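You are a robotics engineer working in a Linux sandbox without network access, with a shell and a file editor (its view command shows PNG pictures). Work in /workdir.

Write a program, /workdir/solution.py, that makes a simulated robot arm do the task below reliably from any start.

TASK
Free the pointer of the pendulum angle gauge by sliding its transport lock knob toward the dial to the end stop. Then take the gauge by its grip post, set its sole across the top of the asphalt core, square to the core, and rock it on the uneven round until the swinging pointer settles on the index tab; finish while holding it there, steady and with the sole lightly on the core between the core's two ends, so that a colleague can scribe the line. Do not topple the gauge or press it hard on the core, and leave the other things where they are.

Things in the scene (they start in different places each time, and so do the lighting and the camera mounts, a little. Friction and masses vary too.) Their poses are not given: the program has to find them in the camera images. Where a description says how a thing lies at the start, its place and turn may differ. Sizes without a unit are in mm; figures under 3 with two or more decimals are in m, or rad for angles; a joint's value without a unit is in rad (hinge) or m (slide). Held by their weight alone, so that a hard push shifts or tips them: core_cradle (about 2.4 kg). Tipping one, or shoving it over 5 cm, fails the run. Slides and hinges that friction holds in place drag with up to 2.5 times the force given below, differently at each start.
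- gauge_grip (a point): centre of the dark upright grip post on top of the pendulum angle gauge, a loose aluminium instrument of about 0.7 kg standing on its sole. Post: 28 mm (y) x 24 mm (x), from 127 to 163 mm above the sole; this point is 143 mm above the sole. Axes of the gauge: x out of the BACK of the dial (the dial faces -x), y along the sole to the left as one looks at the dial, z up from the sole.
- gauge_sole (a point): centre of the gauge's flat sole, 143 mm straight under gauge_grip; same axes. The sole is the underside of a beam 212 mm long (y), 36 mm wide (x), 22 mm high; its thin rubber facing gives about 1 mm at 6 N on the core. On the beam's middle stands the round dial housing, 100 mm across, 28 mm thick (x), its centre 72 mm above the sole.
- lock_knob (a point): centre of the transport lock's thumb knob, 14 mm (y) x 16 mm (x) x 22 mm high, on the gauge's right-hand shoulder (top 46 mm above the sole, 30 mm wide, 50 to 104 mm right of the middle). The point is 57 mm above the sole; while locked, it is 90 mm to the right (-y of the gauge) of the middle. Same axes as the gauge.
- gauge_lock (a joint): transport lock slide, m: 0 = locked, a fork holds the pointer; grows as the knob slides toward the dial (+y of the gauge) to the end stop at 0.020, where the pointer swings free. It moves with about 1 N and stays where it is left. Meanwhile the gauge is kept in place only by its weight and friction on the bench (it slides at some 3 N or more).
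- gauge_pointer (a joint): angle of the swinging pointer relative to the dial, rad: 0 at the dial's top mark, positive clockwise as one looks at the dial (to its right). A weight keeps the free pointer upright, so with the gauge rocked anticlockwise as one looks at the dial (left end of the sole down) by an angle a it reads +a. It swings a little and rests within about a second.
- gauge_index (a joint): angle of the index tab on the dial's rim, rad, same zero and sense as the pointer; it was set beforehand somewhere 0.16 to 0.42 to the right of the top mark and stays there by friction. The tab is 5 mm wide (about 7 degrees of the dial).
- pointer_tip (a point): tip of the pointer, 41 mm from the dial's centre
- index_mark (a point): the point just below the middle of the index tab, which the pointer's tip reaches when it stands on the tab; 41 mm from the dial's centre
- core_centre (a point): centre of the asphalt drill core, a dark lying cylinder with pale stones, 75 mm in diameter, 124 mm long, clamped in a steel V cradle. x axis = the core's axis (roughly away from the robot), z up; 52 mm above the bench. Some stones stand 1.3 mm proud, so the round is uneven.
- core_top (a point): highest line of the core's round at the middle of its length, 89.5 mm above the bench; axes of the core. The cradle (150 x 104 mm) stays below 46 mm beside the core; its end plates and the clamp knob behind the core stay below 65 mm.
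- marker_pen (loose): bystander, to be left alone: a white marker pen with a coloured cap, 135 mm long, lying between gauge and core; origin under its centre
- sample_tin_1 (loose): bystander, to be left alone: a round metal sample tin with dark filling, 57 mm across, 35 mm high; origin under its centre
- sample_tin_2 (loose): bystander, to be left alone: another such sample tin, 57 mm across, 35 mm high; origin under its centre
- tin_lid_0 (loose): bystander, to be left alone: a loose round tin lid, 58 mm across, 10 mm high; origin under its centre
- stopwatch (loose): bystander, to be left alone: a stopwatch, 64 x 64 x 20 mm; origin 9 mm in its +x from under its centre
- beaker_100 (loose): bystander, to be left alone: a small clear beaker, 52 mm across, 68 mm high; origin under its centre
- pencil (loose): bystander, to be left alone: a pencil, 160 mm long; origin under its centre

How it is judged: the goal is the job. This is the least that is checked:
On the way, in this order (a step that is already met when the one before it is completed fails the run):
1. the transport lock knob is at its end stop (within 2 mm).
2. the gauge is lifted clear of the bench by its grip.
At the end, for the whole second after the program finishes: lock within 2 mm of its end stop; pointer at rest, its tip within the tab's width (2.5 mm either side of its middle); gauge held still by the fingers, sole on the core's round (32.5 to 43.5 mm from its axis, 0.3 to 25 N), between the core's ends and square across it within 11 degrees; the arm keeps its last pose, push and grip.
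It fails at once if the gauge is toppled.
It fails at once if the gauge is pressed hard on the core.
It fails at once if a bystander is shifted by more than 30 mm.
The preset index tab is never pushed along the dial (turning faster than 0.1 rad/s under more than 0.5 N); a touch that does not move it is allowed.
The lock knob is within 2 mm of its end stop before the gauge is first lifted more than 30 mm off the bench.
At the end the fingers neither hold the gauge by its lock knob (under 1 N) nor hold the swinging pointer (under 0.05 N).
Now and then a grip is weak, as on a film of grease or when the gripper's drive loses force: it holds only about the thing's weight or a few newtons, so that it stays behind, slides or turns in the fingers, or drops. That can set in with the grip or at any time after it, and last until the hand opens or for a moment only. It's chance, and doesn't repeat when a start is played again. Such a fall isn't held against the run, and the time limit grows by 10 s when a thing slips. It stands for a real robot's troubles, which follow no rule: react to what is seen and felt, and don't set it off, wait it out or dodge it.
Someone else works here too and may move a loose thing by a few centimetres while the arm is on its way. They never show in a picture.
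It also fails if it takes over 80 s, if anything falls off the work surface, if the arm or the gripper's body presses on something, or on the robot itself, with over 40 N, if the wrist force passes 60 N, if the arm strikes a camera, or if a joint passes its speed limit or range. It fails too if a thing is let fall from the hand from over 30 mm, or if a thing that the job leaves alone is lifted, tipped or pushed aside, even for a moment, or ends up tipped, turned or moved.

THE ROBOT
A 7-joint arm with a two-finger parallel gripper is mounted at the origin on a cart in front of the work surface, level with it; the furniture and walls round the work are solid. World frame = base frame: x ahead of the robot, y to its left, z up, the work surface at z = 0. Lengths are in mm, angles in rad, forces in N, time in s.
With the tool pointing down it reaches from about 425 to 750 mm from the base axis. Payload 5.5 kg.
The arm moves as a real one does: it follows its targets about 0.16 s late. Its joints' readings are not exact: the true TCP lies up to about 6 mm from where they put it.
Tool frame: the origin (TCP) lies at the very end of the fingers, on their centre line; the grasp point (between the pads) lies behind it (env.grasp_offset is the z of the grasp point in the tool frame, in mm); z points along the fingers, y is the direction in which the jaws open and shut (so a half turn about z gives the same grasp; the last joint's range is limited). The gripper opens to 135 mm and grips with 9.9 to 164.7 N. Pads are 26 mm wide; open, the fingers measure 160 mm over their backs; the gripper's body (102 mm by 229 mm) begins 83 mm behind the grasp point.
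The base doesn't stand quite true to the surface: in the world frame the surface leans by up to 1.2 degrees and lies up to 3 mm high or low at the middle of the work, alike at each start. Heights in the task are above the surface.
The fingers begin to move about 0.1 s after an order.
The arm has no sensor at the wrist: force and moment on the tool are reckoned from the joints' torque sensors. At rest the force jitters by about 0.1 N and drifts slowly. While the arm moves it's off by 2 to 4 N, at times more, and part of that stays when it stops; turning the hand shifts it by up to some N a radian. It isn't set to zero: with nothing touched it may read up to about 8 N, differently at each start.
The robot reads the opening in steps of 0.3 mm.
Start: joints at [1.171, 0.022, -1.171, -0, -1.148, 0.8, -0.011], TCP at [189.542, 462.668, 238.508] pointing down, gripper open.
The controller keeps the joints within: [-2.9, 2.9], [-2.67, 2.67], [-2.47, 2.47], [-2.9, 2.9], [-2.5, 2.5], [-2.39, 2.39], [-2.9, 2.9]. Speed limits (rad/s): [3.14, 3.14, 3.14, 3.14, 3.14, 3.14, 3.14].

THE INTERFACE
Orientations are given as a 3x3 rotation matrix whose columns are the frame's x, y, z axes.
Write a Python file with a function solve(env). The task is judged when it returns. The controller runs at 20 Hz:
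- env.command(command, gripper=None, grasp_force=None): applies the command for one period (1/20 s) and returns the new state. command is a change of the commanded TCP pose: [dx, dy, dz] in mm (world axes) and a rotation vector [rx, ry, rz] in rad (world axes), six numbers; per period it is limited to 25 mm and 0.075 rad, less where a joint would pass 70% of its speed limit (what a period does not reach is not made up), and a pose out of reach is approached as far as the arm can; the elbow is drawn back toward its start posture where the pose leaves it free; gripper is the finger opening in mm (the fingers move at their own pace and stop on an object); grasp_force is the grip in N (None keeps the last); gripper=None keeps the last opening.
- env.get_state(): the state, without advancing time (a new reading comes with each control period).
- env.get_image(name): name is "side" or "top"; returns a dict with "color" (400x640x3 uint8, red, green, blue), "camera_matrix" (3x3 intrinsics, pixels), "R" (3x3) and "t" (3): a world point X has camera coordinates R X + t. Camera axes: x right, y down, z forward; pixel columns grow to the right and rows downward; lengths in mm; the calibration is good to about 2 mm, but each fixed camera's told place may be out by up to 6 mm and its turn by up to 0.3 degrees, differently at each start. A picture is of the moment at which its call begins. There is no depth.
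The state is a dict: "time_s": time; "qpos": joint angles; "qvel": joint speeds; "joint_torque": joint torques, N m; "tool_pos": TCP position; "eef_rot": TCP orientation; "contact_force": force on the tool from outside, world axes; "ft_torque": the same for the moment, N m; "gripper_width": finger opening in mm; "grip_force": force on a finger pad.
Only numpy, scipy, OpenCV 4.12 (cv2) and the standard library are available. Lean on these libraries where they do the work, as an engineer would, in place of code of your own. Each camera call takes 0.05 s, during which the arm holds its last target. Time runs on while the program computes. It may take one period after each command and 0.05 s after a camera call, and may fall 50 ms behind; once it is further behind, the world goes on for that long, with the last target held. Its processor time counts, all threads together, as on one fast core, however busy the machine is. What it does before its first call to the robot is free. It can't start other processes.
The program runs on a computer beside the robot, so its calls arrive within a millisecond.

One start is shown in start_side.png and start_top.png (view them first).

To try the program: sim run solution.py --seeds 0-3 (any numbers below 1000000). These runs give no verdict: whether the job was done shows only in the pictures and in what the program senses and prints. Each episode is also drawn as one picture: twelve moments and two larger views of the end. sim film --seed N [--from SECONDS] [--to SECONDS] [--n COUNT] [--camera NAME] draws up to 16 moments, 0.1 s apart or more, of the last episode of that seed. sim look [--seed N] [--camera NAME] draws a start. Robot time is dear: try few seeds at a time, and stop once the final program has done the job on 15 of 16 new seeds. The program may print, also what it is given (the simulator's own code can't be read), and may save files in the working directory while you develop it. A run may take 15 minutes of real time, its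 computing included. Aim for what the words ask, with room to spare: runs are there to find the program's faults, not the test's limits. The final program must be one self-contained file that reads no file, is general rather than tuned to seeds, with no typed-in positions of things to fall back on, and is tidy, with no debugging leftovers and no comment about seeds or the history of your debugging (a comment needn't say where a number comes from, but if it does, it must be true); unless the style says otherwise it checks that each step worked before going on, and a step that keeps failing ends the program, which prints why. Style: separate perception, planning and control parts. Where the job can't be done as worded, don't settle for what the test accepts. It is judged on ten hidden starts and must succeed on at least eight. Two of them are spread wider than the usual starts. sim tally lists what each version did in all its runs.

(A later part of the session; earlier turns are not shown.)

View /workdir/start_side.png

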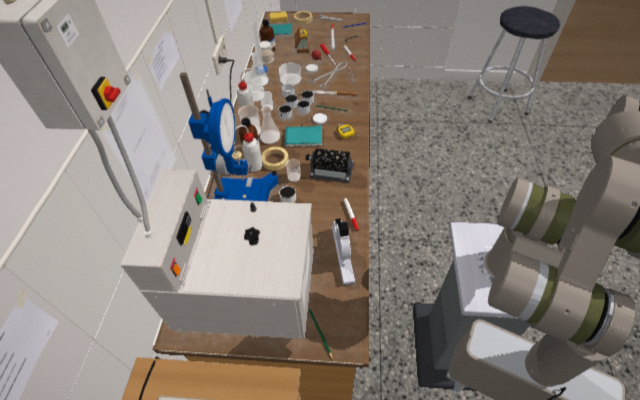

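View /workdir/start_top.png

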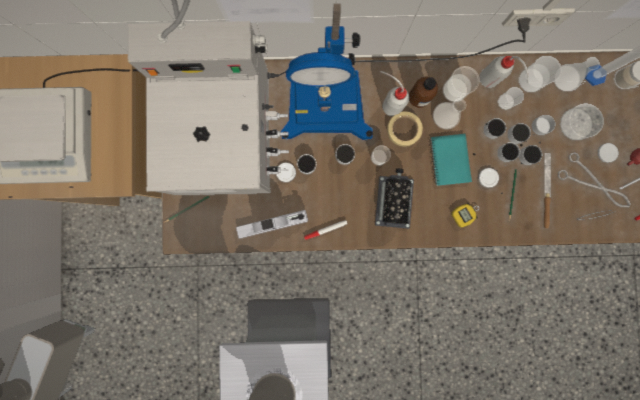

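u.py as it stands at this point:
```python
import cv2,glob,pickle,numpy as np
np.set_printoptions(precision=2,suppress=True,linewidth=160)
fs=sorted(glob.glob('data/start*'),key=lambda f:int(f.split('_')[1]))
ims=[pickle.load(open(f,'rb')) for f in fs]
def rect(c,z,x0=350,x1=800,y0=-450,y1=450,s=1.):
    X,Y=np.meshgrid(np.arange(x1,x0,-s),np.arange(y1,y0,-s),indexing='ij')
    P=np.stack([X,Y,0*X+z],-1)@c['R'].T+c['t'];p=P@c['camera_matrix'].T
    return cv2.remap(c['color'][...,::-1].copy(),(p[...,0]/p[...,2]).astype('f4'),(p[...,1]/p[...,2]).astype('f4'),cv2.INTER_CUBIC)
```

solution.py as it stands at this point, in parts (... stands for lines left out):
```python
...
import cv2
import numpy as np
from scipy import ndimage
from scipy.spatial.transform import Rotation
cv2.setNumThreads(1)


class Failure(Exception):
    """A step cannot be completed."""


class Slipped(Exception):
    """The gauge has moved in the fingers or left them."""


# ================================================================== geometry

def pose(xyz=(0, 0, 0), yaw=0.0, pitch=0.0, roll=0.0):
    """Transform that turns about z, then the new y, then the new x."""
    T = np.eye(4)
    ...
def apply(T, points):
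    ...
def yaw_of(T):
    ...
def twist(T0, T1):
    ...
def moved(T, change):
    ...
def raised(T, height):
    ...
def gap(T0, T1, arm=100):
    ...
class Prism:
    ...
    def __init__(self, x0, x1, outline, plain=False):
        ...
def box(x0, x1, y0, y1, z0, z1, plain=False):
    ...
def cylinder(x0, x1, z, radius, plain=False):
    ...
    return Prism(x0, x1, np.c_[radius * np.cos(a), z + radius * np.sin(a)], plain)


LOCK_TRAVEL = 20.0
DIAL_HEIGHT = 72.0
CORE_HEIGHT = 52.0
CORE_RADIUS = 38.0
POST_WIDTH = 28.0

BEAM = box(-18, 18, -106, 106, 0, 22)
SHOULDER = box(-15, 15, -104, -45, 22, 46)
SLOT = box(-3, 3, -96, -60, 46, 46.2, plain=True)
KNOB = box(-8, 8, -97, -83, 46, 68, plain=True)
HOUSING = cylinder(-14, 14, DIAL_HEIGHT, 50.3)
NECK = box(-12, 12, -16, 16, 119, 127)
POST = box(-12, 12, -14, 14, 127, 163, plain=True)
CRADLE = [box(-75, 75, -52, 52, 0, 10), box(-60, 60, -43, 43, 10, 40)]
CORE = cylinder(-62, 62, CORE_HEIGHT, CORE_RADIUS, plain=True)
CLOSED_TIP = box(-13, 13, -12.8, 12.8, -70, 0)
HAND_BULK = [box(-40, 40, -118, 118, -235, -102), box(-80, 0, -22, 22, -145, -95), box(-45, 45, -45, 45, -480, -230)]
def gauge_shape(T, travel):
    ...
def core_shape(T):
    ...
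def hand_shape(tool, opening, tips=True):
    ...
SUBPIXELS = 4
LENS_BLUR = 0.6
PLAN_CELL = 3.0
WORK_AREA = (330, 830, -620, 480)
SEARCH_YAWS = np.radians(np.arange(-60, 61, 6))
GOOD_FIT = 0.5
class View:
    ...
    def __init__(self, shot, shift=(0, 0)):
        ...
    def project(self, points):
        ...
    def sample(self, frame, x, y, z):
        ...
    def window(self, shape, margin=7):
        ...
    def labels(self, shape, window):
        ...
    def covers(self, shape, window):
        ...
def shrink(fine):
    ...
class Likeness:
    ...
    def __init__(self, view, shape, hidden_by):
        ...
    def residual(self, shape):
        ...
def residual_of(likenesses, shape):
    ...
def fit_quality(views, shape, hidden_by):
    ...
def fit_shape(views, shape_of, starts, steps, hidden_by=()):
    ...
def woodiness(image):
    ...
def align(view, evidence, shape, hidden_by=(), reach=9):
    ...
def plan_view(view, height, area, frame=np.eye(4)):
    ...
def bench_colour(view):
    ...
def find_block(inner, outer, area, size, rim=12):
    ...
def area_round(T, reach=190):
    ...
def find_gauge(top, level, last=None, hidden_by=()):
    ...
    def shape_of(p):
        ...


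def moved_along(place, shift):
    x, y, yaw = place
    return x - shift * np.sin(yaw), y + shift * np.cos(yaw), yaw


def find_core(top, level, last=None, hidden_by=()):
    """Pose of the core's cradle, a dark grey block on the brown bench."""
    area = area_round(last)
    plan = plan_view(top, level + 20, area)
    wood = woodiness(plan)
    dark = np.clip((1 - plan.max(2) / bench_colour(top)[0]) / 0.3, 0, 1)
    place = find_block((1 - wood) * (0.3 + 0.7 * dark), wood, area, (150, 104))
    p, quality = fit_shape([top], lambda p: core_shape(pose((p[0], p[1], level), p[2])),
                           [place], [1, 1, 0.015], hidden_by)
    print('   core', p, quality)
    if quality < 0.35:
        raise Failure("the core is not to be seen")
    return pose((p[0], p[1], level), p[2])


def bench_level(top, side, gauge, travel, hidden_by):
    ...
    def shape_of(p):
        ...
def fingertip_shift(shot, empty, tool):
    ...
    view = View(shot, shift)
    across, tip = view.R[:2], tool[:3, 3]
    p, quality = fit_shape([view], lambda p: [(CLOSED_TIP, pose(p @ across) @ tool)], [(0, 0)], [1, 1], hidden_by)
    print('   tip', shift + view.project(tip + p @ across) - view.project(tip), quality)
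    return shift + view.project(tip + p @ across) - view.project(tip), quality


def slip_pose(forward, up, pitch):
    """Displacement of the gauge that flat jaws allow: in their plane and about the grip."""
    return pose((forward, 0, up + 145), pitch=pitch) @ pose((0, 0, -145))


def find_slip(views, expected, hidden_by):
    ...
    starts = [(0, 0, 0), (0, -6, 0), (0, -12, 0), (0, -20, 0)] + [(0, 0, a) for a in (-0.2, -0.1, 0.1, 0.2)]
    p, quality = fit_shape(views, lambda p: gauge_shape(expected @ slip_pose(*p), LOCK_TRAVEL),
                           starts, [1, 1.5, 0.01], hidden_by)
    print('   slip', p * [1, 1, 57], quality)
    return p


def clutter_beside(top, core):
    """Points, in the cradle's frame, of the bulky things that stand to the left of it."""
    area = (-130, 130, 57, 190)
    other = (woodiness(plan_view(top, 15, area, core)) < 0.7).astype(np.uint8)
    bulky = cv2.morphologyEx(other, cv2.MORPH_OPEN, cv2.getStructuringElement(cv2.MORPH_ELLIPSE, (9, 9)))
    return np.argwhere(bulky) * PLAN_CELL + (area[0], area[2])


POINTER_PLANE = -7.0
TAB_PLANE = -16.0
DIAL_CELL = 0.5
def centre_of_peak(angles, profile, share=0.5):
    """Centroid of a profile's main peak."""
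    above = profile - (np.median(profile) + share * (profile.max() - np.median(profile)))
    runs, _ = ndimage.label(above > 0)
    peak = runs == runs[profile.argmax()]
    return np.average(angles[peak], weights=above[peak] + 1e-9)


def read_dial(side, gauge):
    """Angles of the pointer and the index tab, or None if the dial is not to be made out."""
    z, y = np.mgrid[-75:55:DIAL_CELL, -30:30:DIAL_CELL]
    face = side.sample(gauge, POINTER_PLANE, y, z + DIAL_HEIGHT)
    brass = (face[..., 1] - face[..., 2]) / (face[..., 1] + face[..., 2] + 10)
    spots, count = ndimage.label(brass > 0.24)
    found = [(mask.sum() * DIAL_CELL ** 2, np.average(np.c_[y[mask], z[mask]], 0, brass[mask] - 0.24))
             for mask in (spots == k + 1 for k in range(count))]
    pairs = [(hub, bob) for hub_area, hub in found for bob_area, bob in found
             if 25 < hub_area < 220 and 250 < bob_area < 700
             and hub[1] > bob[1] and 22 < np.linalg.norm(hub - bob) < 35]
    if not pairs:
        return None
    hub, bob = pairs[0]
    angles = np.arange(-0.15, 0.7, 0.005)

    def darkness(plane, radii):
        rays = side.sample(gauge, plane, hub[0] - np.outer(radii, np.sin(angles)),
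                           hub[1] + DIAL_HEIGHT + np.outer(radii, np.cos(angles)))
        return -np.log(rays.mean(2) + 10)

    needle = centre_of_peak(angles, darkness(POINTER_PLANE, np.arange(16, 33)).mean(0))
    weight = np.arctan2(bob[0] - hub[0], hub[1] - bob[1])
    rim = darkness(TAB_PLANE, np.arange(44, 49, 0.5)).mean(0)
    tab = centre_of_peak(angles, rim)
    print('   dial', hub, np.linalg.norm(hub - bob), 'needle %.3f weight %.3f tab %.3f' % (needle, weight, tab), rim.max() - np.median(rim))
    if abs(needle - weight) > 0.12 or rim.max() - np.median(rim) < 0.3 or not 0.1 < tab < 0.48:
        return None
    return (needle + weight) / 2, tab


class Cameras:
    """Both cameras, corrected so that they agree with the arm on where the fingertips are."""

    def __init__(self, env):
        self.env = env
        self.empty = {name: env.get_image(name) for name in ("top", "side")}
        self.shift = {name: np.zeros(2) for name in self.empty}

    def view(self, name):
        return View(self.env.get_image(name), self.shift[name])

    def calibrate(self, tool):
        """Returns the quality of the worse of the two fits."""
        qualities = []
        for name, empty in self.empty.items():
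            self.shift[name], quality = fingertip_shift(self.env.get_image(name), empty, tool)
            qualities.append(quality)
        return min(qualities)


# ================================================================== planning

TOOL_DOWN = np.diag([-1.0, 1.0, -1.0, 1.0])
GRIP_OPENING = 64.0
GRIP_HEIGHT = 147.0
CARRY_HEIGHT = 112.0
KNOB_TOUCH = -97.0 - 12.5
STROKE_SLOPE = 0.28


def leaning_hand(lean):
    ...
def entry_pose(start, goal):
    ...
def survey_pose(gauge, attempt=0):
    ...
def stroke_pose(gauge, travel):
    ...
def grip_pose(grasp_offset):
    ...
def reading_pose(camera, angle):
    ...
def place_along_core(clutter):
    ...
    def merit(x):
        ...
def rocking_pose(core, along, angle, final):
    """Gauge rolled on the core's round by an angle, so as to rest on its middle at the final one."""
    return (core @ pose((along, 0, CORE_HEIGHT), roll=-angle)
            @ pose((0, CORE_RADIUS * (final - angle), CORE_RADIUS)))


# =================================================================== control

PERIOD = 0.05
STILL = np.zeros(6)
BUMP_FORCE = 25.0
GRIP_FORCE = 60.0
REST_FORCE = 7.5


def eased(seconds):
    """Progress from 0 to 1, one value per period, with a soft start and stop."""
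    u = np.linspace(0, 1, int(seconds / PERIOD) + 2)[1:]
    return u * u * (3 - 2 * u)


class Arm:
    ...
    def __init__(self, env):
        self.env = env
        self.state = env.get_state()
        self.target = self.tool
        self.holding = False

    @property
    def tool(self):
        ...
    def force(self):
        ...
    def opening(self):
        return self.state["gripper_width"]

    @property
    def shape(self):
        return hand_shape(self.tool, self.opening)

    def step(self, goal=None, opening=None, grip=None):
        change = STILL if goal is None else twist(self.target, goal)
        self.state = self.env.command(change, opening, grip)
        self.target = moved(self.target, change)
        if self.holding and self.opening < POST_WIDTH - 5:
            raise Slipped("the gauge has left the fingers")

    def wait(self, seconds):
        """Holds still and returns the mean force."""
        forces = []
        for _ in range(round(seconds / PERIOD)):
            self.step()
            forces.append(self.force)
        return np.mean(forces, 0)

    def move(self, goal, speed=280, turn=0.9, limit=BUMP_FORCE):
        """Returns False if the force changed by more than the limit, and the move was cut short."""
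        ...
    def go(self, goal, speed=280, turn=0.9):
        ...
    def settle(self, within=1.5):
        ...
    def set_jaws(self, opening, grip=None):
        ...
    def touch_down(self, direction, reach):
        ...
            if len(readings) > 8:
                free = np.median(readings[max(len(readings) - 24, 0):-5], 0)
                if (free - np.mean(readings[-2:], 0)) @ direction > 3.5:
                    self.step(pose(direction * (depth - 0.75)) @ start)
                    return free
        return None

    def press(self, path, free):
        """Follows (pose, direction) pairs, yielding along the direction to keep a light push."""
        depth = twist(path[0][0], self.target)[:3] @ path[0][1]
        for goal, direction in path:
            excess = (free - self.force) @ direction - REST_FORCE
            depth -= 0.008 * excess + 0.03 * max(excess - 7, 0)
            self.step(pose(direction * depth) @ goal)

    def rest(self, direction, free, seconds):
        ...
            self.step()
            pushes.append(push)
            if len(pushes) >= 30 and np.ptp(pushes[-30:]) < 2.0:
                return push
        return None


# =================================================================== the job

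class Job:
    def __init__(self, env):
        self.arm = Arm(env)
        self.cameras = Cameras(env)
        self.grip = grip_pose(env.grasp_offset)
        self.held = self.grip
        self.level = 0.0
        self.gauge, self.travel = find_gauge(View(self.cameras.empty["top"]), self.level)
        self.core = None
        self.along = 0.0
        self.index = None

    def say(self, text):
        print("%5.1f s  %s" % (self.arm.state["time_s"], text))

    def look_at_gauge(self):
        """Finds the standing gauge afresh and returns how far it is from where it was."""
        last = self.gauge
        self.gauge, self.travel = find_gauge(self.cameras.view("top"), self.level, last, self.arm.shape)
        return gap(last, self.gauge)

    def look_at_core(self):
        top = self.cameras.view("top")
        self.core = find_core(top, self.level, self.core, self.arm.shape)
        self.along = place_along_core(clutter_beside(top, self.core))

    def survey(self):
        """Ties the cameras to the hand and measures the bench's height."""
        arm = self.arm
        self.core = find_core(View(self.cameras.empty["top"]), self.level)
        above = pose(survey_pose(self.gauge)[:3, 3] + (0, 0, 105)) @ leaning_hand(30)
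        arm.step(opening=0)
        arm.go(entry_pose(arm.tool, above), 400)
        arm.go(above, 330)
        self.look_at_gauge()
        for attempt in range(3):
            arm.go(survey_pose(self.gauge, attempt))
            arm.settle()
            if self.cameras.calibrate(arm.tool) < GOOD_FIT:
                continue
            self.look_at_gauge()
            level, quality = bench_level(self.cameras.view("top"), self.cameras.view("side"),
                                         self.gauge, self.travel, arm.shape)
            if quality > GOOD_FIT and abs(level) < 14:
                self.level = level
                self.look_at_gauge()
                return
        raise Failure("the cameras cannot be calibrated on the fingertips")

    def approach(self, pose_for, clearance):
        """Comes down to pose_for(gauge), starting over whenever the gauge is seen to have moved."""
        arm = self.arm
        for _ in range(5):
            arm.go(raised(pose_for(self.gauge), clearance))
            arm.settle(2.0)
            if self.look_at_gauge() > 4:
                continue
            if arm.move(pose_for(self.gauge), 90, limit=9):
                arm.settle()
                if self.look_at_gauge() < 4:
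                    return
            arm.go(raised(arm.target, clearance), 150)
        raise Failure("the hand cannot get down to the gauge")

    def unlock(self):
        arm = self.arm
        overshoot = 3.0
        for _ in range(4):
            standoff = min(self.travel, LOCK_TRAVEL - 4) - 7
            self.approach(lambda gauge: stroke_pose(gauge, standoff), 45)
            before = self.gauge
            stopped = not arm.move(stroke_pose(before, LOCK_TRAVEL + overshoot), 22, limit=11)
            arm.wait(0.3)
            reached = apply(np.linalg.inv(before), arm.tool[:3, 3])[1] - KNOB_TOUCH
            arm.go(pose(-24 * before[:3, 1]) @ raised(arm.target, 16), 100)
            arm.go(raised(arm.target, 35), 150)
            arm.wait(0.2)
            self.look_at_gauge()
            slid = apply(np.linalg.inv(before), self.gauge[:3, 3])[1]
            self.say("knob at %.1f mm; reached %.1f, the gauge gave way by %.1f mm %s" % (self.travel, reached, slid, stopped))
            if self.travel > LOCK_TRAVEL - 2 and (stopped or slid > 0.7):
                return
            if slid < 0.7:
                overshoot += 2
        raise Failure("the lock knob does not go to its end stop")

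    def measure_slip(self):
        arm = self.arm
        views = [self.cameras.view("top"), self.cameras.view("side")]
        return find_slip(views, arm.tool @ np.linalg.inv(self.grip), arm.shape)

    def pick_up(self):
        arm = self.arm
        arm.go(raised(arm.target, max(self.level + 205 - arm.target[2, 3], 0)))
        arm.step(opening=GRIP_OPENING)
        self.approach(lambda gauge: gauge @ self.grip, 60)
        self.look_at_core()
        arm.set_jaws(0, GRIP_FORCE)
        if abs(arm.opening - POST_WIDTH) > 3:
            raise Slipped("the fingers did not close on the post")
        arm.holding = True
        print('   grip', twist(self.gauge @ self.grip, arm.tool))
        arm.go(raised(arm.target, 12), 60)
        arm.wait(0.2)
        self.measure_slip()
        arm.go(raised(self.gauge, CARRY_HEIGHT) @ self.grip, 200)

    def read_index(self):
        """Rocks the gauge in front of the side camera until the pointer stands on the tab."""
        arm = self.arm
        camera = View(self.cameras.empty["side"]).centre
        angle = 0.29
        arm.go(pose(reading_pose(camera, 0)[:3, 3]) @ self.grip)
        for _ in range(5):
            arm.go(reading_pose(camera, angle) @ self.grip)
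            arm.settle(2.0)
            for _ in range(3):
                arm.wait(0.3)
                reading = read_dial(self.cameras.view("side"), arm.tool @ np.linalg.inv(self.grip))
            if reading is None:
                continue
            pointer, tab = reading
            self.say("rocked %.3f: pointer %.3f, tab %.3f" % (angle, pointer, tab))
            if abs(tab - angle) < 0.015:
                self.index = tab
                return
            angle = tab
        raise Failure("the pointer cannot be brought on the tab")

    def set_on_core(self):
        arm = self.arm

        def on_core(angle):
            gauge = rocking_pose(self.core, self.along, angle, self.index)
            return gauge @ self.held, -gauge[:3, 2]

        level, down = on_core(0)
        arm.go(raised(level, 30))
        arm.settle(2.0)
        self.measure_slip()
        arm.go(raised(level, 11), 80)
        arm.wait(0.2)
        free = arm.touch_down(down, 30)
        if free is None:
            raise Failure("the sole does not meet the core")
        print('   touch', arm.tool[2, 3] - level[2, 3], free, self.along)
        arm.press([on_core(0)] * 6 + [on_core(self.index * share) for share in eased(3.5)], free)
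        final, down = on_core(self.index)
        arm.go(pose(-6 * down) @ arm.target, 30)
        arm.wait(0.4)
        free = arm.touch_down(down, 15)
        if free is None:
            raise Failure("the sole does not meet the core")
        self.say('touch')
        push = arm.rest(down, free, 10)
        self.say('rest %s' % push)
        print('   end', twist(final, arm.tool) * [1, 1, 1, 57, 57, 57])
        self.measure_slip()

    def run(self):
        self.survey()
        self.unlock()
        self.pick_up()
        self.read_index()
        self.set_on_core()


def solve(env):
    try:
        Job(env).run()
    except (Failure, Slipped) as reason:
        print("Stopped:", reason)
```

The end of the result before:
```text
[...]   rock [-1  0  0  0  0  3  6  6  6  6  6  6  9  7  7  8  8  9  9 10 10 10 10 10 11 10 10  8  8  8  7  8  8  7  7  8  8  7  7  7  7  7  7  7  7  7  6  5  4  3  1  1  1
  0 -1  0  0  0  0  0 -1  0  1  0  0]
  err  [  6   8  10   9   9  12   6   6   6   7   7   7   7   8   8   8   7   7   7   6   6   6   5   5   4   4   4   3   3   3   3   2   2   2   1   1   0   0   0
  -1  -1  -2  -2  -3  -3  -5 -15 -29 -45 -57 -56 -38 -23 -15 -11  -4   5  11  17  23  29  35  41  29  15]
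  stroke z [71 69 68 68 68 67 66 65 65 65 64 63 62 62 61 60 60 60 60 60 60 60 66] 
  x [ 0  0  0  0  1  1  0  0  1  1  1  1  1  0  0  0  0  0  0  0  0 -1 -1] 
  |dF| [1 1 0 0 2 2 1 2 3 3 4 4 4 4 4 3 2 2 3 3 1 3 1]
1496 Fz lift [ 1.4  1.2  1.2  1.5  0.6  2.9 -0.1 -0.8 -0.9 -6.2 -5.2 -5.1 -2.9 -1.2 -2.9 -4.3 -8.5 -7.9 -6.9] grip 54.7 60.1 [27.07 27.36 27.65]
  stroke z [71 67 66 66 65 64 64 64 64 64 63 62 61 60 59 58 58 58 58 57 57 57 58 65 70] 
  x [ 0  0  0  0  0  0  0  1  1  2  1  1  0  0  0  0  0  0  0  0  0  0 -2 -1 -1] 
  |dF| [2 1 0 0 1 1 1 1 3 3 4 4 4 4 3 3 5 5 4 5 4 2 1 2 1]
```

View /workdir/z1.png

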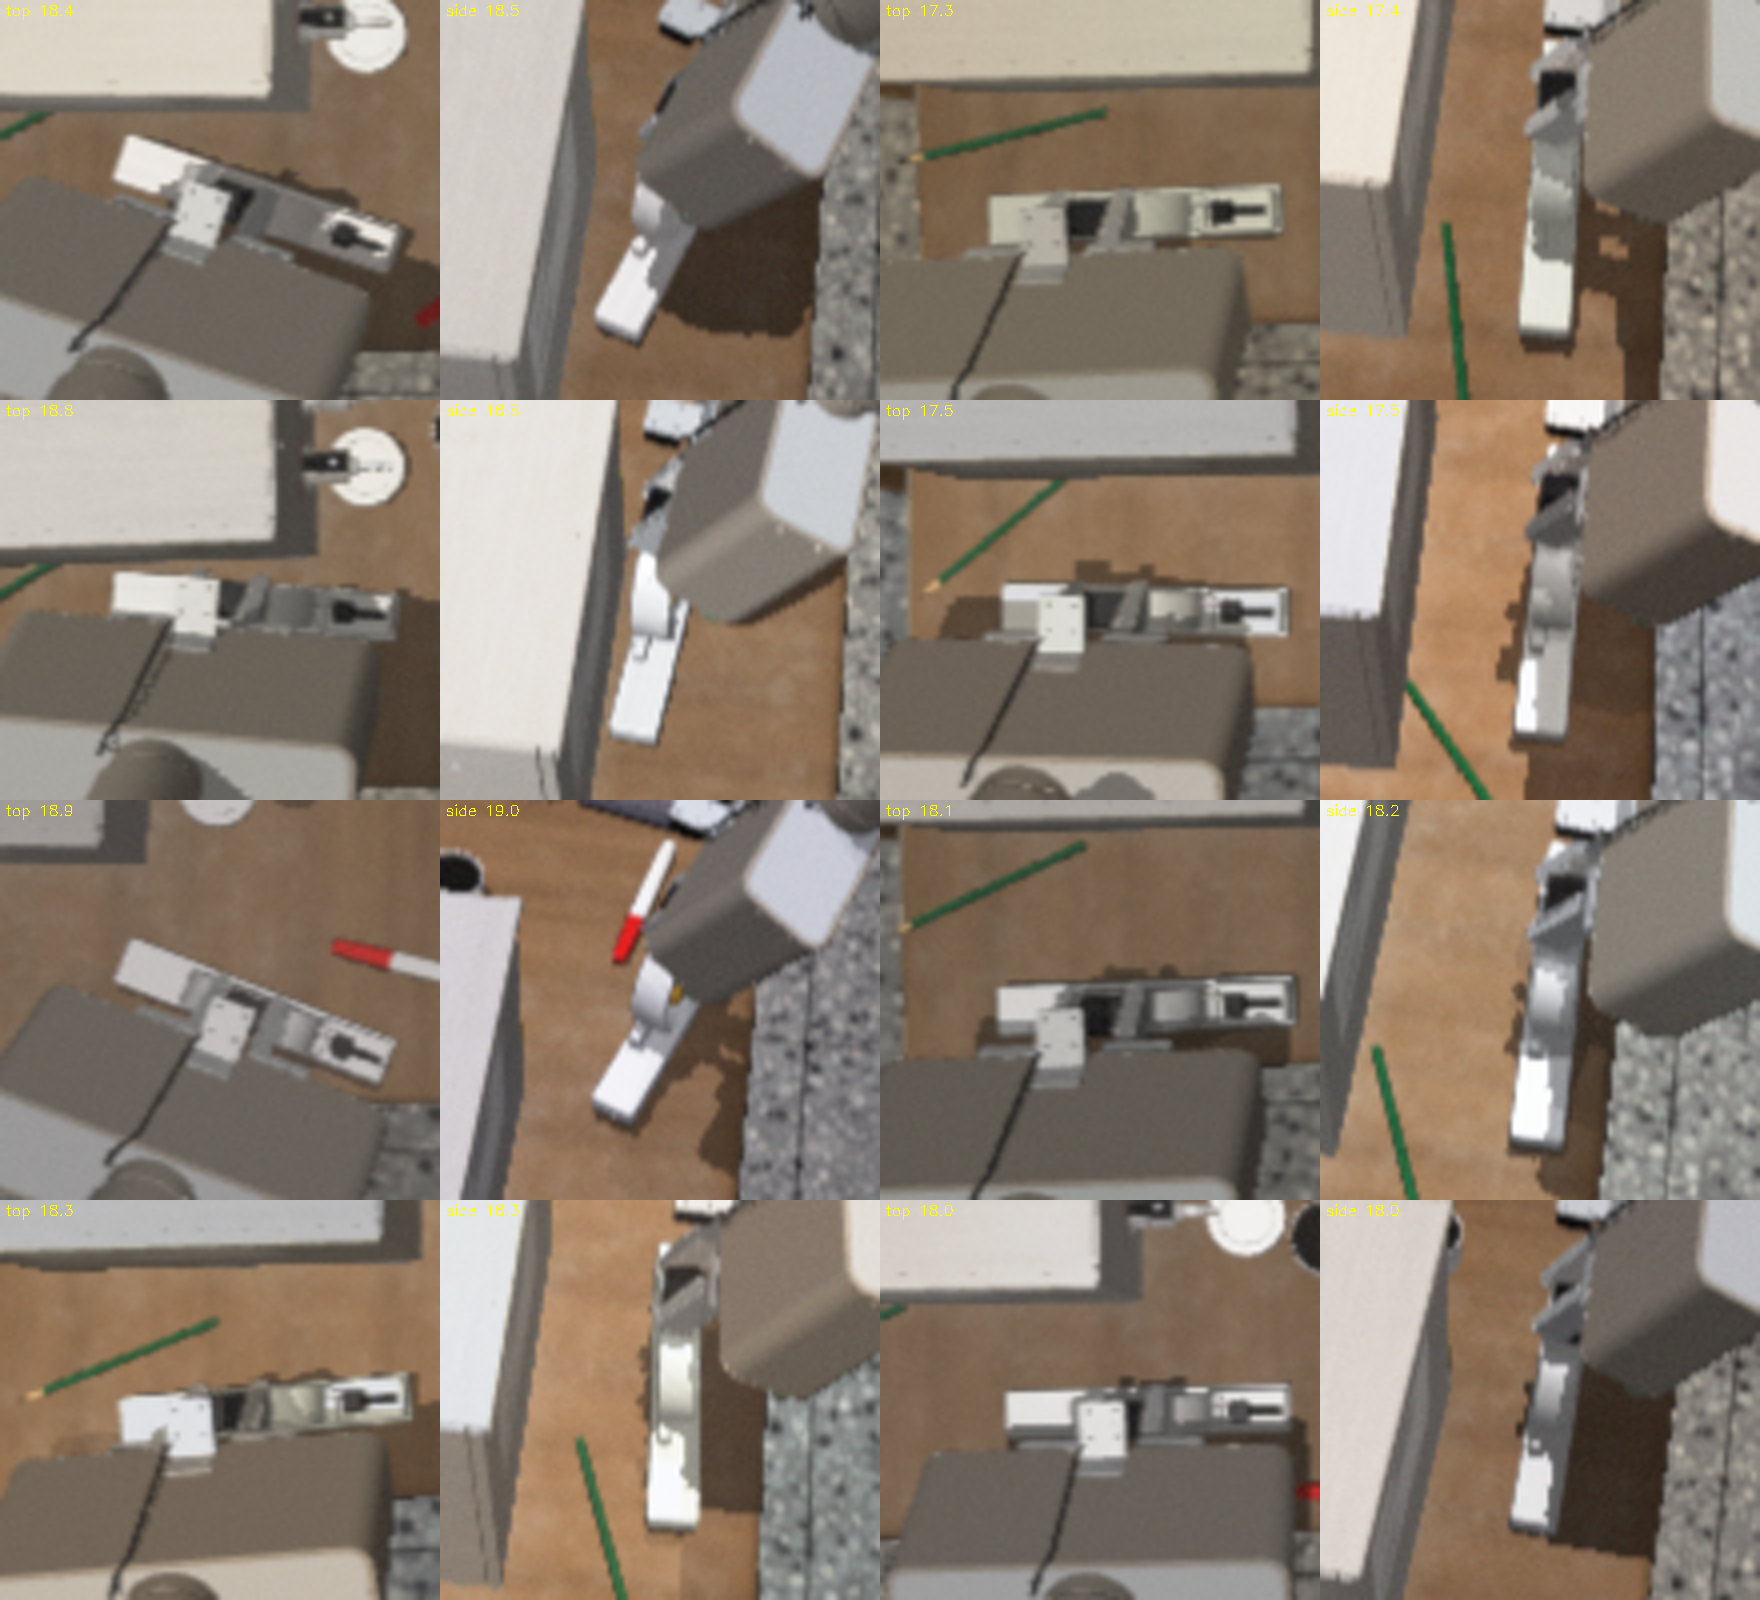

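```bash
cd /workdir; python3 - <<'E'
import re
s=open('solution.py').read()
def rep(a,b,new):
    global s
    i=s.index(a); j=s.index(b,i) if b else len(s); s=s[:i]+new+s[j:]
s=re.sub(r"^ *print\('   .*\n","",s,flags=re.M)
s=s.replace('''class Slipped(Exception):
    """The gauge has moved in the fingers or left them."""''','''class Regrip(Exception):
    """The gauge has to be put down, if it is still in the hand, and taken anew."""''')
s=s.replace("raise Slipped(","raise Regrip(")
s=s.replace("POST_WIDTH = 28.0\n","POST_WIDTH = 28.0\nGRIP_HEIGHT = 147.0\n").replace("GRIP_OPENING = 64.0\nGRIP_HEIGHT = 147.0\n","GRIP_OPENING = 64.0\n")
rep("def slip_pose","def clutter_beside",'''def beam_end_map(side, gauge):
    """What is not bench around the beam's left end, laid flat in the gauge's frame at 1 mm a cell."""
    x, y = np.mgrid[-36:37, 62:140]
    return (1 - woodiness(side.sample(gauge, x, y, 22))).astype(np.float32)


def sag_since(before, side, gauge):
    """How far the gauge hangs below the given pose, judged against an earlier beam_end_map."""
    reach = 12
    score = cv2.matchTemplate(beam_end_map(side, gauge), before[reach:-reach, reach:-reach], cv2.TM_CCOEFF_NORMED)
    shift = cv2.minMaxLoc(score)[3][0] - reach
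    _, y, z = apply(np.linalg.inv(gauge), side.centre) - (0, 106, 22)
    return shift * z / y


def turned_in_jaws(angle):
    """Displacement of the gauge when it turns about its grip between the flat jaws."""
    return pose((0, 0, GRIP_HEIGHT), pitch=angle) @ pose((0, 0, -GRIP_HEIGHT))


def find_turn(views, gauge, hidden_by):
    """Angle by which the held gauge has turned in the jaws: no bench shows where its beam is."""
    angles = np.arange(-0.32, 0.33, 0.04)
    bench, seen = np.zeros(len(angles)), np.zeros(len(angles))
    for view in views:
        beams = [[(BEAM, gauge @ turned_in_jaws(angle))] for angle in angles]
        low, high = window = view.window(beams[0] + beams[-1])
        wood = woodiness(view.image[low[1]:high[1], low[0]:high[0]])
        free = view.covers(hidden_by, window) < 0.05
        for i, beam in enumerate(beams):
            inside = (view.covers(beam, window) > 0.9) & free
            bench[i] += wood[inside].sum()
            seen[i] += inside.sum()
    return angles[np.argmin((bench + 5) / (seen + 10) + 0.4 * np.abs(angles))]


''')
rep("def read_dial","class Cameras",'''def find_hub_and_weight(side, gauge):
    """(y, z) of the pointer's two brass discs, from the dial's expected centre, or None."""
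    z, y = np.mgrid[-75:55:DIAL_CELL, -30:30:DIAL_CELL]
    face = side.sample(gauge, POINTER_PLANE, y, z + DIAL_HEIGHT)
    yellow = (face[..., 1] - face[..., 2]) / (face[..., 1] + face[..., 2] + 10)
    brass = yellow - np.percentile(yellow, [50, 99]).mean()
    spots, count = ndimage.label(brass > 0)
    found = [(mask.sum() * DIAL_CELL ** 2, np.average(np.c_[y[mask], z[mask]], 0, brass[mask]))
             for mask in (spots == k + 1 for k in range(count))]
    pairs = [(hub, weight) for hub_area, hub in found for weight_area, weight in found
             if 20 < hub_area < 220 and 230 < weight_area < 700
             and hub[1] > weight[1] and 21 < np.linalg.norm(hub - weight) < 35]
    return pairs[0] if pairs else None


def read_dial(side, gauge):
    """Pointer angle, tab angle and the dial's apparent rise above its expected place, or None."""
    discs = find_hub_and_weight(side, gauge)
    if discs is None:
        return None
    hub, weight = discs
    angles = np.arange(-0.15, 0.7, 0.005)

    def darkness(plane, radii):
        rays = side.sample(gauge, plane, hub[0] - np.outer(radii, np.sin(angles)),
                           hub[1] + DIAL_HEIGHT + np.outer(radii, np.cos(angles)))
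        return -np.log(rays.mean(2) + 10).mean(0)

    needle = centre_of_peak(angles, darkness(POINTER_PLANE, np.arange(16, 33)))
    tail = np.arctan2(weight[0] - hub[0], hub[1] - weight[1])
    rim = darkness(TAB_PLANE, np.arange(44, 49, 0.5))
    tab = centre_of_peak(angles, rim)
    if abs(needle - tail) > 0.12 or rim.max() - np.median(rim) < 0.3 or not 0.1 < tab < 0.48:
        return None
    return (needle + tail) / 2, tab, hub[1]


''')
s=s.replace('''    def calibrate(self, tool):''','''    def view_past(self, name, hand):
        """A new picture, with what the hand hides filled in from the one taken before the arm came."""
        view = self.view(name)
        low, high = window = view.window(hand)
        hidden = np.zeros(view.image.shape[:2], bool)
        hidden[low[1]:high[1], low[0]:high[0]] = view.covers(hand, window) > 0.02
        view.image[hidden] = self.empty[name]["color"][hidden]
        return view

    def calibrate(self, tool):''')
s=s.replace("def find_core(top, level, last=None, hidden_by=()):","def find_core(top, level, last=None):").replace('''[place], [1, 1, 0.015], hidden_by)''','''[place], [1, 1, 0.015])''')
rep("PERIOD = 0.05","def eased",'''PERIOD = 0.05
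BUMP_FORCE = 25.0
GRIP_FORCE = 60.0
ROCKING_FORCE = 5.0
RESTING_FORCES = (4.0, 14.0)


''')
s=s.replace("        self.holding = False\n","        self.holding = False\n        self.least_grip = 0.0\n",1)
rep("    def step(self","    def wait",'''    def step(self, goal=None, opening=None, grip=None):
        change = np.zeros(6) if goal is None else twist(self.target, goal)
        self.state = self.env.command(change, opening, grip)
        self.target = moved(self.target, change)
        if self.holding and self.opening < POST_WIDTH - 5:
            self.holding = False
            raise Regrip("the gauge has left the fingers")
        if self.holding and self.state["grip_force"] < self.least_grip:
            raise Regrip("the grip has weakened")

''')
rep("    def wait","    def move",'''    def wait(self, seconds):
        for _ in range(round(seconds / PERIOD)):
            self.step()

''')
rep("    def press(self","# =================================================================== the job",'''    def skim(self, path, free):
        """Follows (pose, direction) pairs, yielding along the direction to keep a light push.

        It eases off at first, because the joints do not all start to move at the same moment."""
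        depth = twist(path[0][0], self.target)[:3] @ path[0][1]
        for i, (goal, direction) in enumerate(path):
            excess = (free - self.force) @ direction - ROCKING_FORCE
            depth -= 0.25 if i < 10 else 0.015 * excess + 0.03 * max(excess - 6, 0)
            self.step(pose(direction * depth) @ goal)

    def rest(self, direction, free):
        """Waits for the push to stay light and steady by itself and returns it, or None.

        The target is only ever nudged onward: reversing against sticking joints makes the force jump."""
        pushes = []
        for _ in range(round(6 / PERIOD)):
            self.step()
            pushes.append((free - self.force) @ direction)
            last = np.array(pushes[-26:])
            if len(last) >= 14 and last[-4:].min() > RESTING_FORCES[1]:
                return None
            if len(last) >= 14 and last[-8:].mean() < RESTING_FORCES[0] + 0.5 and last[-1] < last[-8] + 0.6:
                self.step(pose(direction * 0.25) @ self.target)
                pushes.clear()
            elif len(last) == 26 and last.min() > RESTING_FORCES[0] and np.ptp(last) < 2.5:
                return last[-4:].mean()
        return None


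''')
rep("class Job:",None,'''class Job:
    def __init__(self, env):
        self.arm = Arm(env)
        self.cameras = Cameras(env)
        self.grip = grip_pose(env.grasp_offset)
        first = View(self.cameras.empty["top"])
        self.level = 0.0
        self.gauge, self.travel = find_gauge(first, self.level)
        self.core = find_core(first, self.level)
        self.along = 0.0
        self.unlocked = False
        self.index = None

    def say(self, text):
        print("%5.1f s  %s" % (self.arm.state["time_s"], text))

    def look_at_gauge(self):
        """Finds the standing gauge afresh and returns how far it is from where it was."""
        last = self.gauge
        self.gauge, self.travel = find_gauge(self.cameras.view("top"), self.level, last, self.arm.shape)
        return gap(last, self.gauge)

    def look_at_core(self):
        top = self.cameras.view_past("top", self.arm.shape)
        self.core = find_core(top, self.level, self.core)
        self.along = place_along_core(clutter_beside(top, self.core))

    def held_gauge(self):
        """Where the gauge is if it has not slipped."""
        return self.arm.tool @ np.linalg.inv(self.grip)

    def look_at_grip(self):
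        """The tool in the frame of the held gauge, allowing for any turn between the jaws."""
        views = [self.cameras.view("top"), self.cameras.view("side")]
        turn = find_turn(views, self.held_gauge(), self.arm.shape)
        if abs(turn) < 0.06:
            return self.grip
        self.say("the gauge has turned in the jaws by %.2f rad" % turn)
        return turned_in_jaws(-turn) @ self.grip

    def survey(self):
        """Ties the cameras to the hand and measures the bench's height."""
        arm = self.arm
        above = pose(survey_pose(self.gauge)[:3, 3] + (0, 0, 105)) @ leaning_hand(30)
        arm.step(opening=0)
        arm.go(entry_pose(arm.tool, above), 400)
        arm.go(above, 330)
        self.look_at_gauge()
        for attempt in range(3):
            arm.go(survey_pose(self.gauge, attempt), turn=0.6)
            arm.settle()
            if self.cameras.calibrate(arm.tool) < GOOD_FIT:
                continue
            self.look_at_gauge()
            level, quality = bench_level(self.cameras.view("top"), self.cameras.view("side"),
                                         self.gauge, self.travel, arm.shape)
            if quality > GOOD_FIT and abs(level) < 11:
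                self.level = level
                self.look_at_gauge()
                return
        raise Failure("the cameras cannot be calibrated on the fingertips")

    def approach(self, pose_for, clearance):
        """Comes down to pose_for(gauge), starting over whenever the gauge is seen to have moved."""
        arm = self.arm
        for _ in range(5):
            arm.go(raised(pose_for(self.gauge), clearance), turn=0.6)
            arm.settle(2.5)
            if self.look_at_gauge() > 4:
                continue
            if arm.move(pose_for(self.gauge), 90, limit=9):
                arm.settle()
                if self.look_at_gauge() < 4:
                    return
            arm.go(raised(arm.target, clearance), 150)
        raise Failure("the hand cannot get down to the gauge")

    def unlock(self):
        """Pushes the knob until it is seen at its stop and the whole gauge has begun to give way."""
        arm = self.arm
        arm.step(opening=0)
        overshoot = 3.0
        for _ in range(4):
            start = np.clip(self.travel, 0, LOCK_TRAVEL - 4) - 7
            self.approach(lambda gauge: stroke_pose(gauge, start), 45)
            before = self.gauge
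            blocked = not arm.move(stroke_pose(before, LOCK_TRAVEL + overshoot), 22, limit=11)
            arm.wait(0.3)
            reached = apply(np.linalg.inv(before), arm.tool[:3, 3])[1] - KNOB_TOUCH
            arm.go(pose(-24 * before[:3, 1]) @ raised(arm.target, 16), 100)
            arm.go(raised(arm.target, 35), 150)
            arm.wait(0.2)
            self.look_at_gauge()
            gave = apply(np.linalg.inv(before), self.gauge[:3, 3])[1]
            self.say("knob seen at %.1f mm, pushed to %.1f mm; the gauge gave way by %.1f mm"
                     % (self.travel, reached - gave, gave))
            if not blocked and gave < 0.7:
                overshoot = min(overshoot + 2, 7)
            elif min(self.travel, reached - gave) > LOCK_TRAVEL - 3 and self.travel + reached - gave > 2 * LOCK_TRAVEL - 2:
                self.unlocked = True
                return
        raise Failure("the lock knob does not go to its end stop")

    def rise_over_post(self):
        height = max(self.level + GRIP_HEIGHT + 55 - self.arm.target[2, 3], 0)
        self.arm.go(raised(self.arm.target, height))

    def pick_up(self):
        arm = self.arm
        self.rise_over_post()
        arm.step(opening=GRIP_OPENING)
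        self.approach(lambda gauge: gauge @ self.grip, 60)
        self.look_at_core()
        arm.set_jaws(0, GRIP_FORCE)
        if abs(arm.opening - POST_WIDTH) > 3:
            raise Regrip("the fingers did not close on the post")
        arm.holding, arm.least_grip = True, 0.93 * GRIP_FORCE
        standing = beam_end_map(self.cameras.view("side"), self.held_gauge())
        arm.go(raised(arm.target, 14), 60)
        arm.wait(0.15)
        sag = sag_since(standing, self.cameras.view("side"), self.held_gauge())
        if sag > 5.5:
            raise Regrip("the gauge stayed %.0f mm behind" % sag)
        arm.go(raised(self.gauge, CARRY_HEIGHT) @ self.grip, 200)

    def read_index(self):
        """Rocks the gauge in front of the side camera until the pointer stands on the tab."""
        arm = self.arm
        camera = View(self.cameras.empty["side"]).centre
        angle = 0.29
        arm.go(pose(reading_pose(camera, 0)[:3, 3]) @ self.grip)
        for _ in range(4):
            arm.go(reading_pose(camera, angle) @ self.grip, turn=1.1)
            arm.settle(2.5)
            readings = []
            for _ in range(4):
                arm.wait(0.1)
                readings.append(read_dial(self.cameras.view("side"), self.held_gauge()))
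            readings = [reading for reading in readings if reading is not None]
            if len(readings) < 2:
                angle += 0.02
                continue
            pointer, tab, rise = np.median(readings, 0)
            self.say("rocked by %.3f: pointer %.3f, tab %.3f" % (angle, pointer, tab))
            if abs(rise - 1) > 8:
                raise Regrip("the dial is %.0f mm from its place in the hand" % rise)
            if abs(pointer - angle) > 0.1:
                self.unlocked = False
                raise Regrip("the pointer does not swing free")
            if abs(tab - angle) < 0.025 and abs(tab - pointer) < 0.045:
                self.index = tab
                return
            angle = tab
        raise Regrip("the pointer is not seen on the tab")

    def set_on_core(self):
        """Sets the sole level on the core, rocks it to the index angle and leaves it resting lightly."""
        arm = self.arm
        level = rocking_pose(self.core, self.along, 0, self.index)
        arm.go(raised(level, 36) @ self.grip, turn=1.1)
        arm.settle(2.5)
        grip = self.look_at_grip()

        def on_core(angle):
            gauge = rocking_pose(self.core, self.along, angle, self.index)
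            return gauge @ grip, -gauge[:3, 2]

        tool, down = on_core(0)
        arm.go(raised(tool, 36), turn=0.4)
        if not arm.move(raised(tool, 14), 35, limit=7):
            raise Regrip("the sole meets the core too soon")
        arm.least_grip = 0.0
        free = arm.touch_down(down, 28)
        if free is None:
            raise Regrip("the sole does not meet the core")
        arm.skim([on_core(0)] * 4 + [on_core(self.index * share) for share in eased(3.5)], free)
        tool, down = on_core(self.index)
        for _ in range(4):
            arm.go(pose(-8 * down) @ arm.target, 30)
            arm.wait(0.2)
            free = arm.touch_down(down, 18)
            push = None if free is None else arm.rest(down, free)
            if push is not None and np.linalg.norm(twist(arm.tool, tool)[3:]) < 0.02:
                self.say("holding the gauge on the core at %.3f rad with %.1f N" % (self.index, push))
                return
        raise Failure("the sole does not come to rest lightly on the core")

    def put_back(self):
        """Stands the gauge where it was taken from."""
        arm, grip = self.arm, self.grip
        home = self.gauge @ grip
        if np.linalg.norm(twist(arm.target, home)[:2]) > 10:
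            spot = self.held_gauge()[:3, 3]
            spot[2] = max(spot[2], self.level + CARRY_HEIGHT + 20)
            arm.go(raised(arm.target, spot[2] - self.held_gauge()[2, 3]), 100)
            arm.go(pose(spot, yaw_of(self.gauge)) @ grip)
            arm.go(raised(home, CARRY_HEIGHT + 10), 220)
        if arm.target[2, 3] > home[2, 3] + 40:
            arm.go(raised(home, 40), 150)
            arm.wait(0.2)
            grip = self.look_at_grip()
            arm.go(raised(self.gauge @ grip, 40), turn=0.4)
        arm.wait(0.2)
        arm.move(raised(self.gauge @ grip, -2), 30, limit=8)

    def let_go(self):
        """Frees the hand after a bad grip and finds the gauge again."""
        arm = self.arm
        arm.least_grip = 0.0
        try:
            if arm.holding:
                self.put_back()
        except Regrip as reason:
            self.say(reason)
        arm.holding = False
        arm.set_jaws(GRIP_OPENING)
        self.rise_over_post()
        if gap(arm.target, raised(self.gauge @ self.grip, 55)) > 120:
            arm.go(raised(arm.target, 40))
            arm.go(pose((380, self.gauge[1, 3], 270)) @ leaning_hand(20))
            self.gauge, self.travel = find_gauge(self.cameras.view("top"), self.level, None, arm.shape)
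        self.look_at_gauge()

    def run(self):
        self.survey()
        for _ in range(4):
            try:
                if not self.unlocked:
                    self.unlock()
                self.pick_up()
                if self.index is None:
                    self.read_index()
                self.set_on_core()
                return
            except Regrip as reason:
                self.say(reason)
                self.let_go()
        raise Failure("the gauge cannot be brought to the core in a sound grip")


def solve(env):
    try:
        Job(env).run()
    except Failure as reason:
        print("Stopped:", reason)
''')
open('solution.py','w').write(s)
E
cat > t4.py <<'E'
from u import *
import solution as S, re
from solution import *
txt=open('out').read()
for blk in txt.split('\nseed ')[:8]:
    f=re.search(r'data/run_\d+.pkl',blk).group(); sh=[np.array(x.split(),float) for x in re.findall(r'tip \[(.*?)\]',blk)]; sh=dict(top=sh[0],side=sh[1])
    log,pics=pickle.load(open(f,'rb'))
    grip=grip_pose(-11.5)
    def tool(s):
        T=np.eye(4);T[:3,:3]=s['eef_rot'];T[:3,3]=s['tool_pos'];return T
    V=lambda p:View(p[2],sh[p[0]]); G=lambda p:tool(p[1])@np.linalg.inv(grip)
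    P=[p for p in pics if p[1]['grip_force']>30]
    b=beam_end_map(V(P[1]),G(P[1]))
    print(f,'sag',[round(sag_since(b,V(P[1]),raised(G(P[1]),h)),1) for h in (0,5,14)])
    print('  dial',np.array([read_dial(V(p),G(p)) or (0,0,0) for p in P[2:] if p[0]=='side' and abs(yaw_of(G(p)))>1]).round(3).tolist())
    k=[i for i,p in enumerate(P) if p[0]=='top'][1]
    for kk in (0,k): print('  turn',np.array([find_turn([V(P[kk]),V(P[kk+1])],G(P[kk])@turned_in_jaws(-a),hand_shape(tool(P[kk][1]),28)) for a in (0,-.26,-.12,.12,.26)]))
E
python3 t4.py
```

```text
data/run_1493.pkl sag [np.float64(0.0), np.float64(4.5), np.float64(13.4)]
  dial [[0.266, 0.301, 1.643], [0.276, 0.295, 1.896], [0.269, 0.3, 1.871]]
  turn [-0.   -0.24 -0.12  0.12  0.24]
  turn [ 0.04 -0.24 -0.08  0.16  0.28]
data/run_1491.pkl sag [np.float64(0.0), np.float64(5.3), np.float64(13.1)]
  dial [[0.273, 0.304, 0.29], [0.272, 0.299, -0.003], [0.277, 0.303, 0.478]]
  turn [-0.   -0.24 -0.12  0.12  0.28]
  turn [ 0.04 -0.2  -0.08  0.16  0.32]
data/run_1494.pkl sag [np.float64(0.0), np.float64(4.3), np.float64(12.8)]
  dial [[0.279, 0.239, -0.109], [0.275, 0.234, -0.199], [0.289, 0.239, 0.059], [0.235, 0.229, 0.137], [0.238, 0.236, 0.18], [0.237, 0.235, 0.03]]
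  turn [-0.   -0.24 -0.12  0.12  0.24]
  turn [-0.   -0.24 -0.08  0.12  0.28]
data/run_1496.pkl sag [np.float64(0.0), np.float64(5.7), np.float64(13.2)]
  dial [[0.273, 0.381, -16.555], [0.281, 0.385, -15.861], [0.272, 0.365, -16.564], [0.356, 0.372, -16.46], [0.354, 0.372, -16.236], [0.355, 0.363, -16.478]]
  turn [-0.   -0.24 -0.12  0.12  0.28]
  turn [-0.   -0.24 -0.08  0.12  0.28]
data/run_1539.pkl sag [np.float64(0.0), np.float64(5.1), np.float64(12.7)]
  dial [[0.288, 0.188, -0.106], [0.289, 0.188, 0.159], [0.283, 0.187, 0.67], [0.191, 0.183, 0.379], [0.19, 0.183, 0.372], [0.19, 0.183, 0.527]]
  turn [-0.   -0.24 -0.12  0.12  0.28]
  turn [ 0.04 -0.2  -0.08  0.16  0.28]
data/run_1542.pkl sag [np.float64(0.0), np.float64(5.5), np.float64(12.8)]
  dial [[0.292, 0.335, 3.428], [0.296, 0.334, 3.363], [0.294, 0.334, 3.486], [0.334, 0.337, 3.719], [0.342, 0.336, 3.477], [0.34, 0.351, 3.874], [0.352, 0.348, 3.388], [0.351, 0.343, 3.792], [0.349, 0.342, 3.875]]
  turn [-0.   -0.24 -0.12  0.12  0.24]
  turn [-0.   -0.24 -0.08  0.12  0.28]
data/run_1555.pkl sag [np.float64(0.0), np.float64(5.3), np.float64(13.1)]
  dial [[0.278, 0.362, 0.273], [0.273, 0.363, 0.475], [0.277, 0.366, 0.087], [0.362, 0.366, 0.218], [0.356, 0.375, 0.242], [0.361, 0.376, 0.329]]
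  turn [ 0.04 -0.2  -0.08  0.16  0.28]
  turn [ 0.04 -0.2  -0.08  0.16  0.32]
data/run_1563.pkl sag [np.float64(0.0), np.float64(4.7), np.float64(14.0)]
  dial [[0.274, 0.198, -1.126], [0.276, 0.184, -1.639], [0.279, 0.198, -0.844], [0.205, 0.2, -1.031], [0.197, 0.191, -1.392], [0.199, 0.196, -1.593]]
  turn [-0.   -0.24 -0.08  0.12  0.28]
  turn [ 0.04 -0.2  -0.08  0.16  0.28]
```

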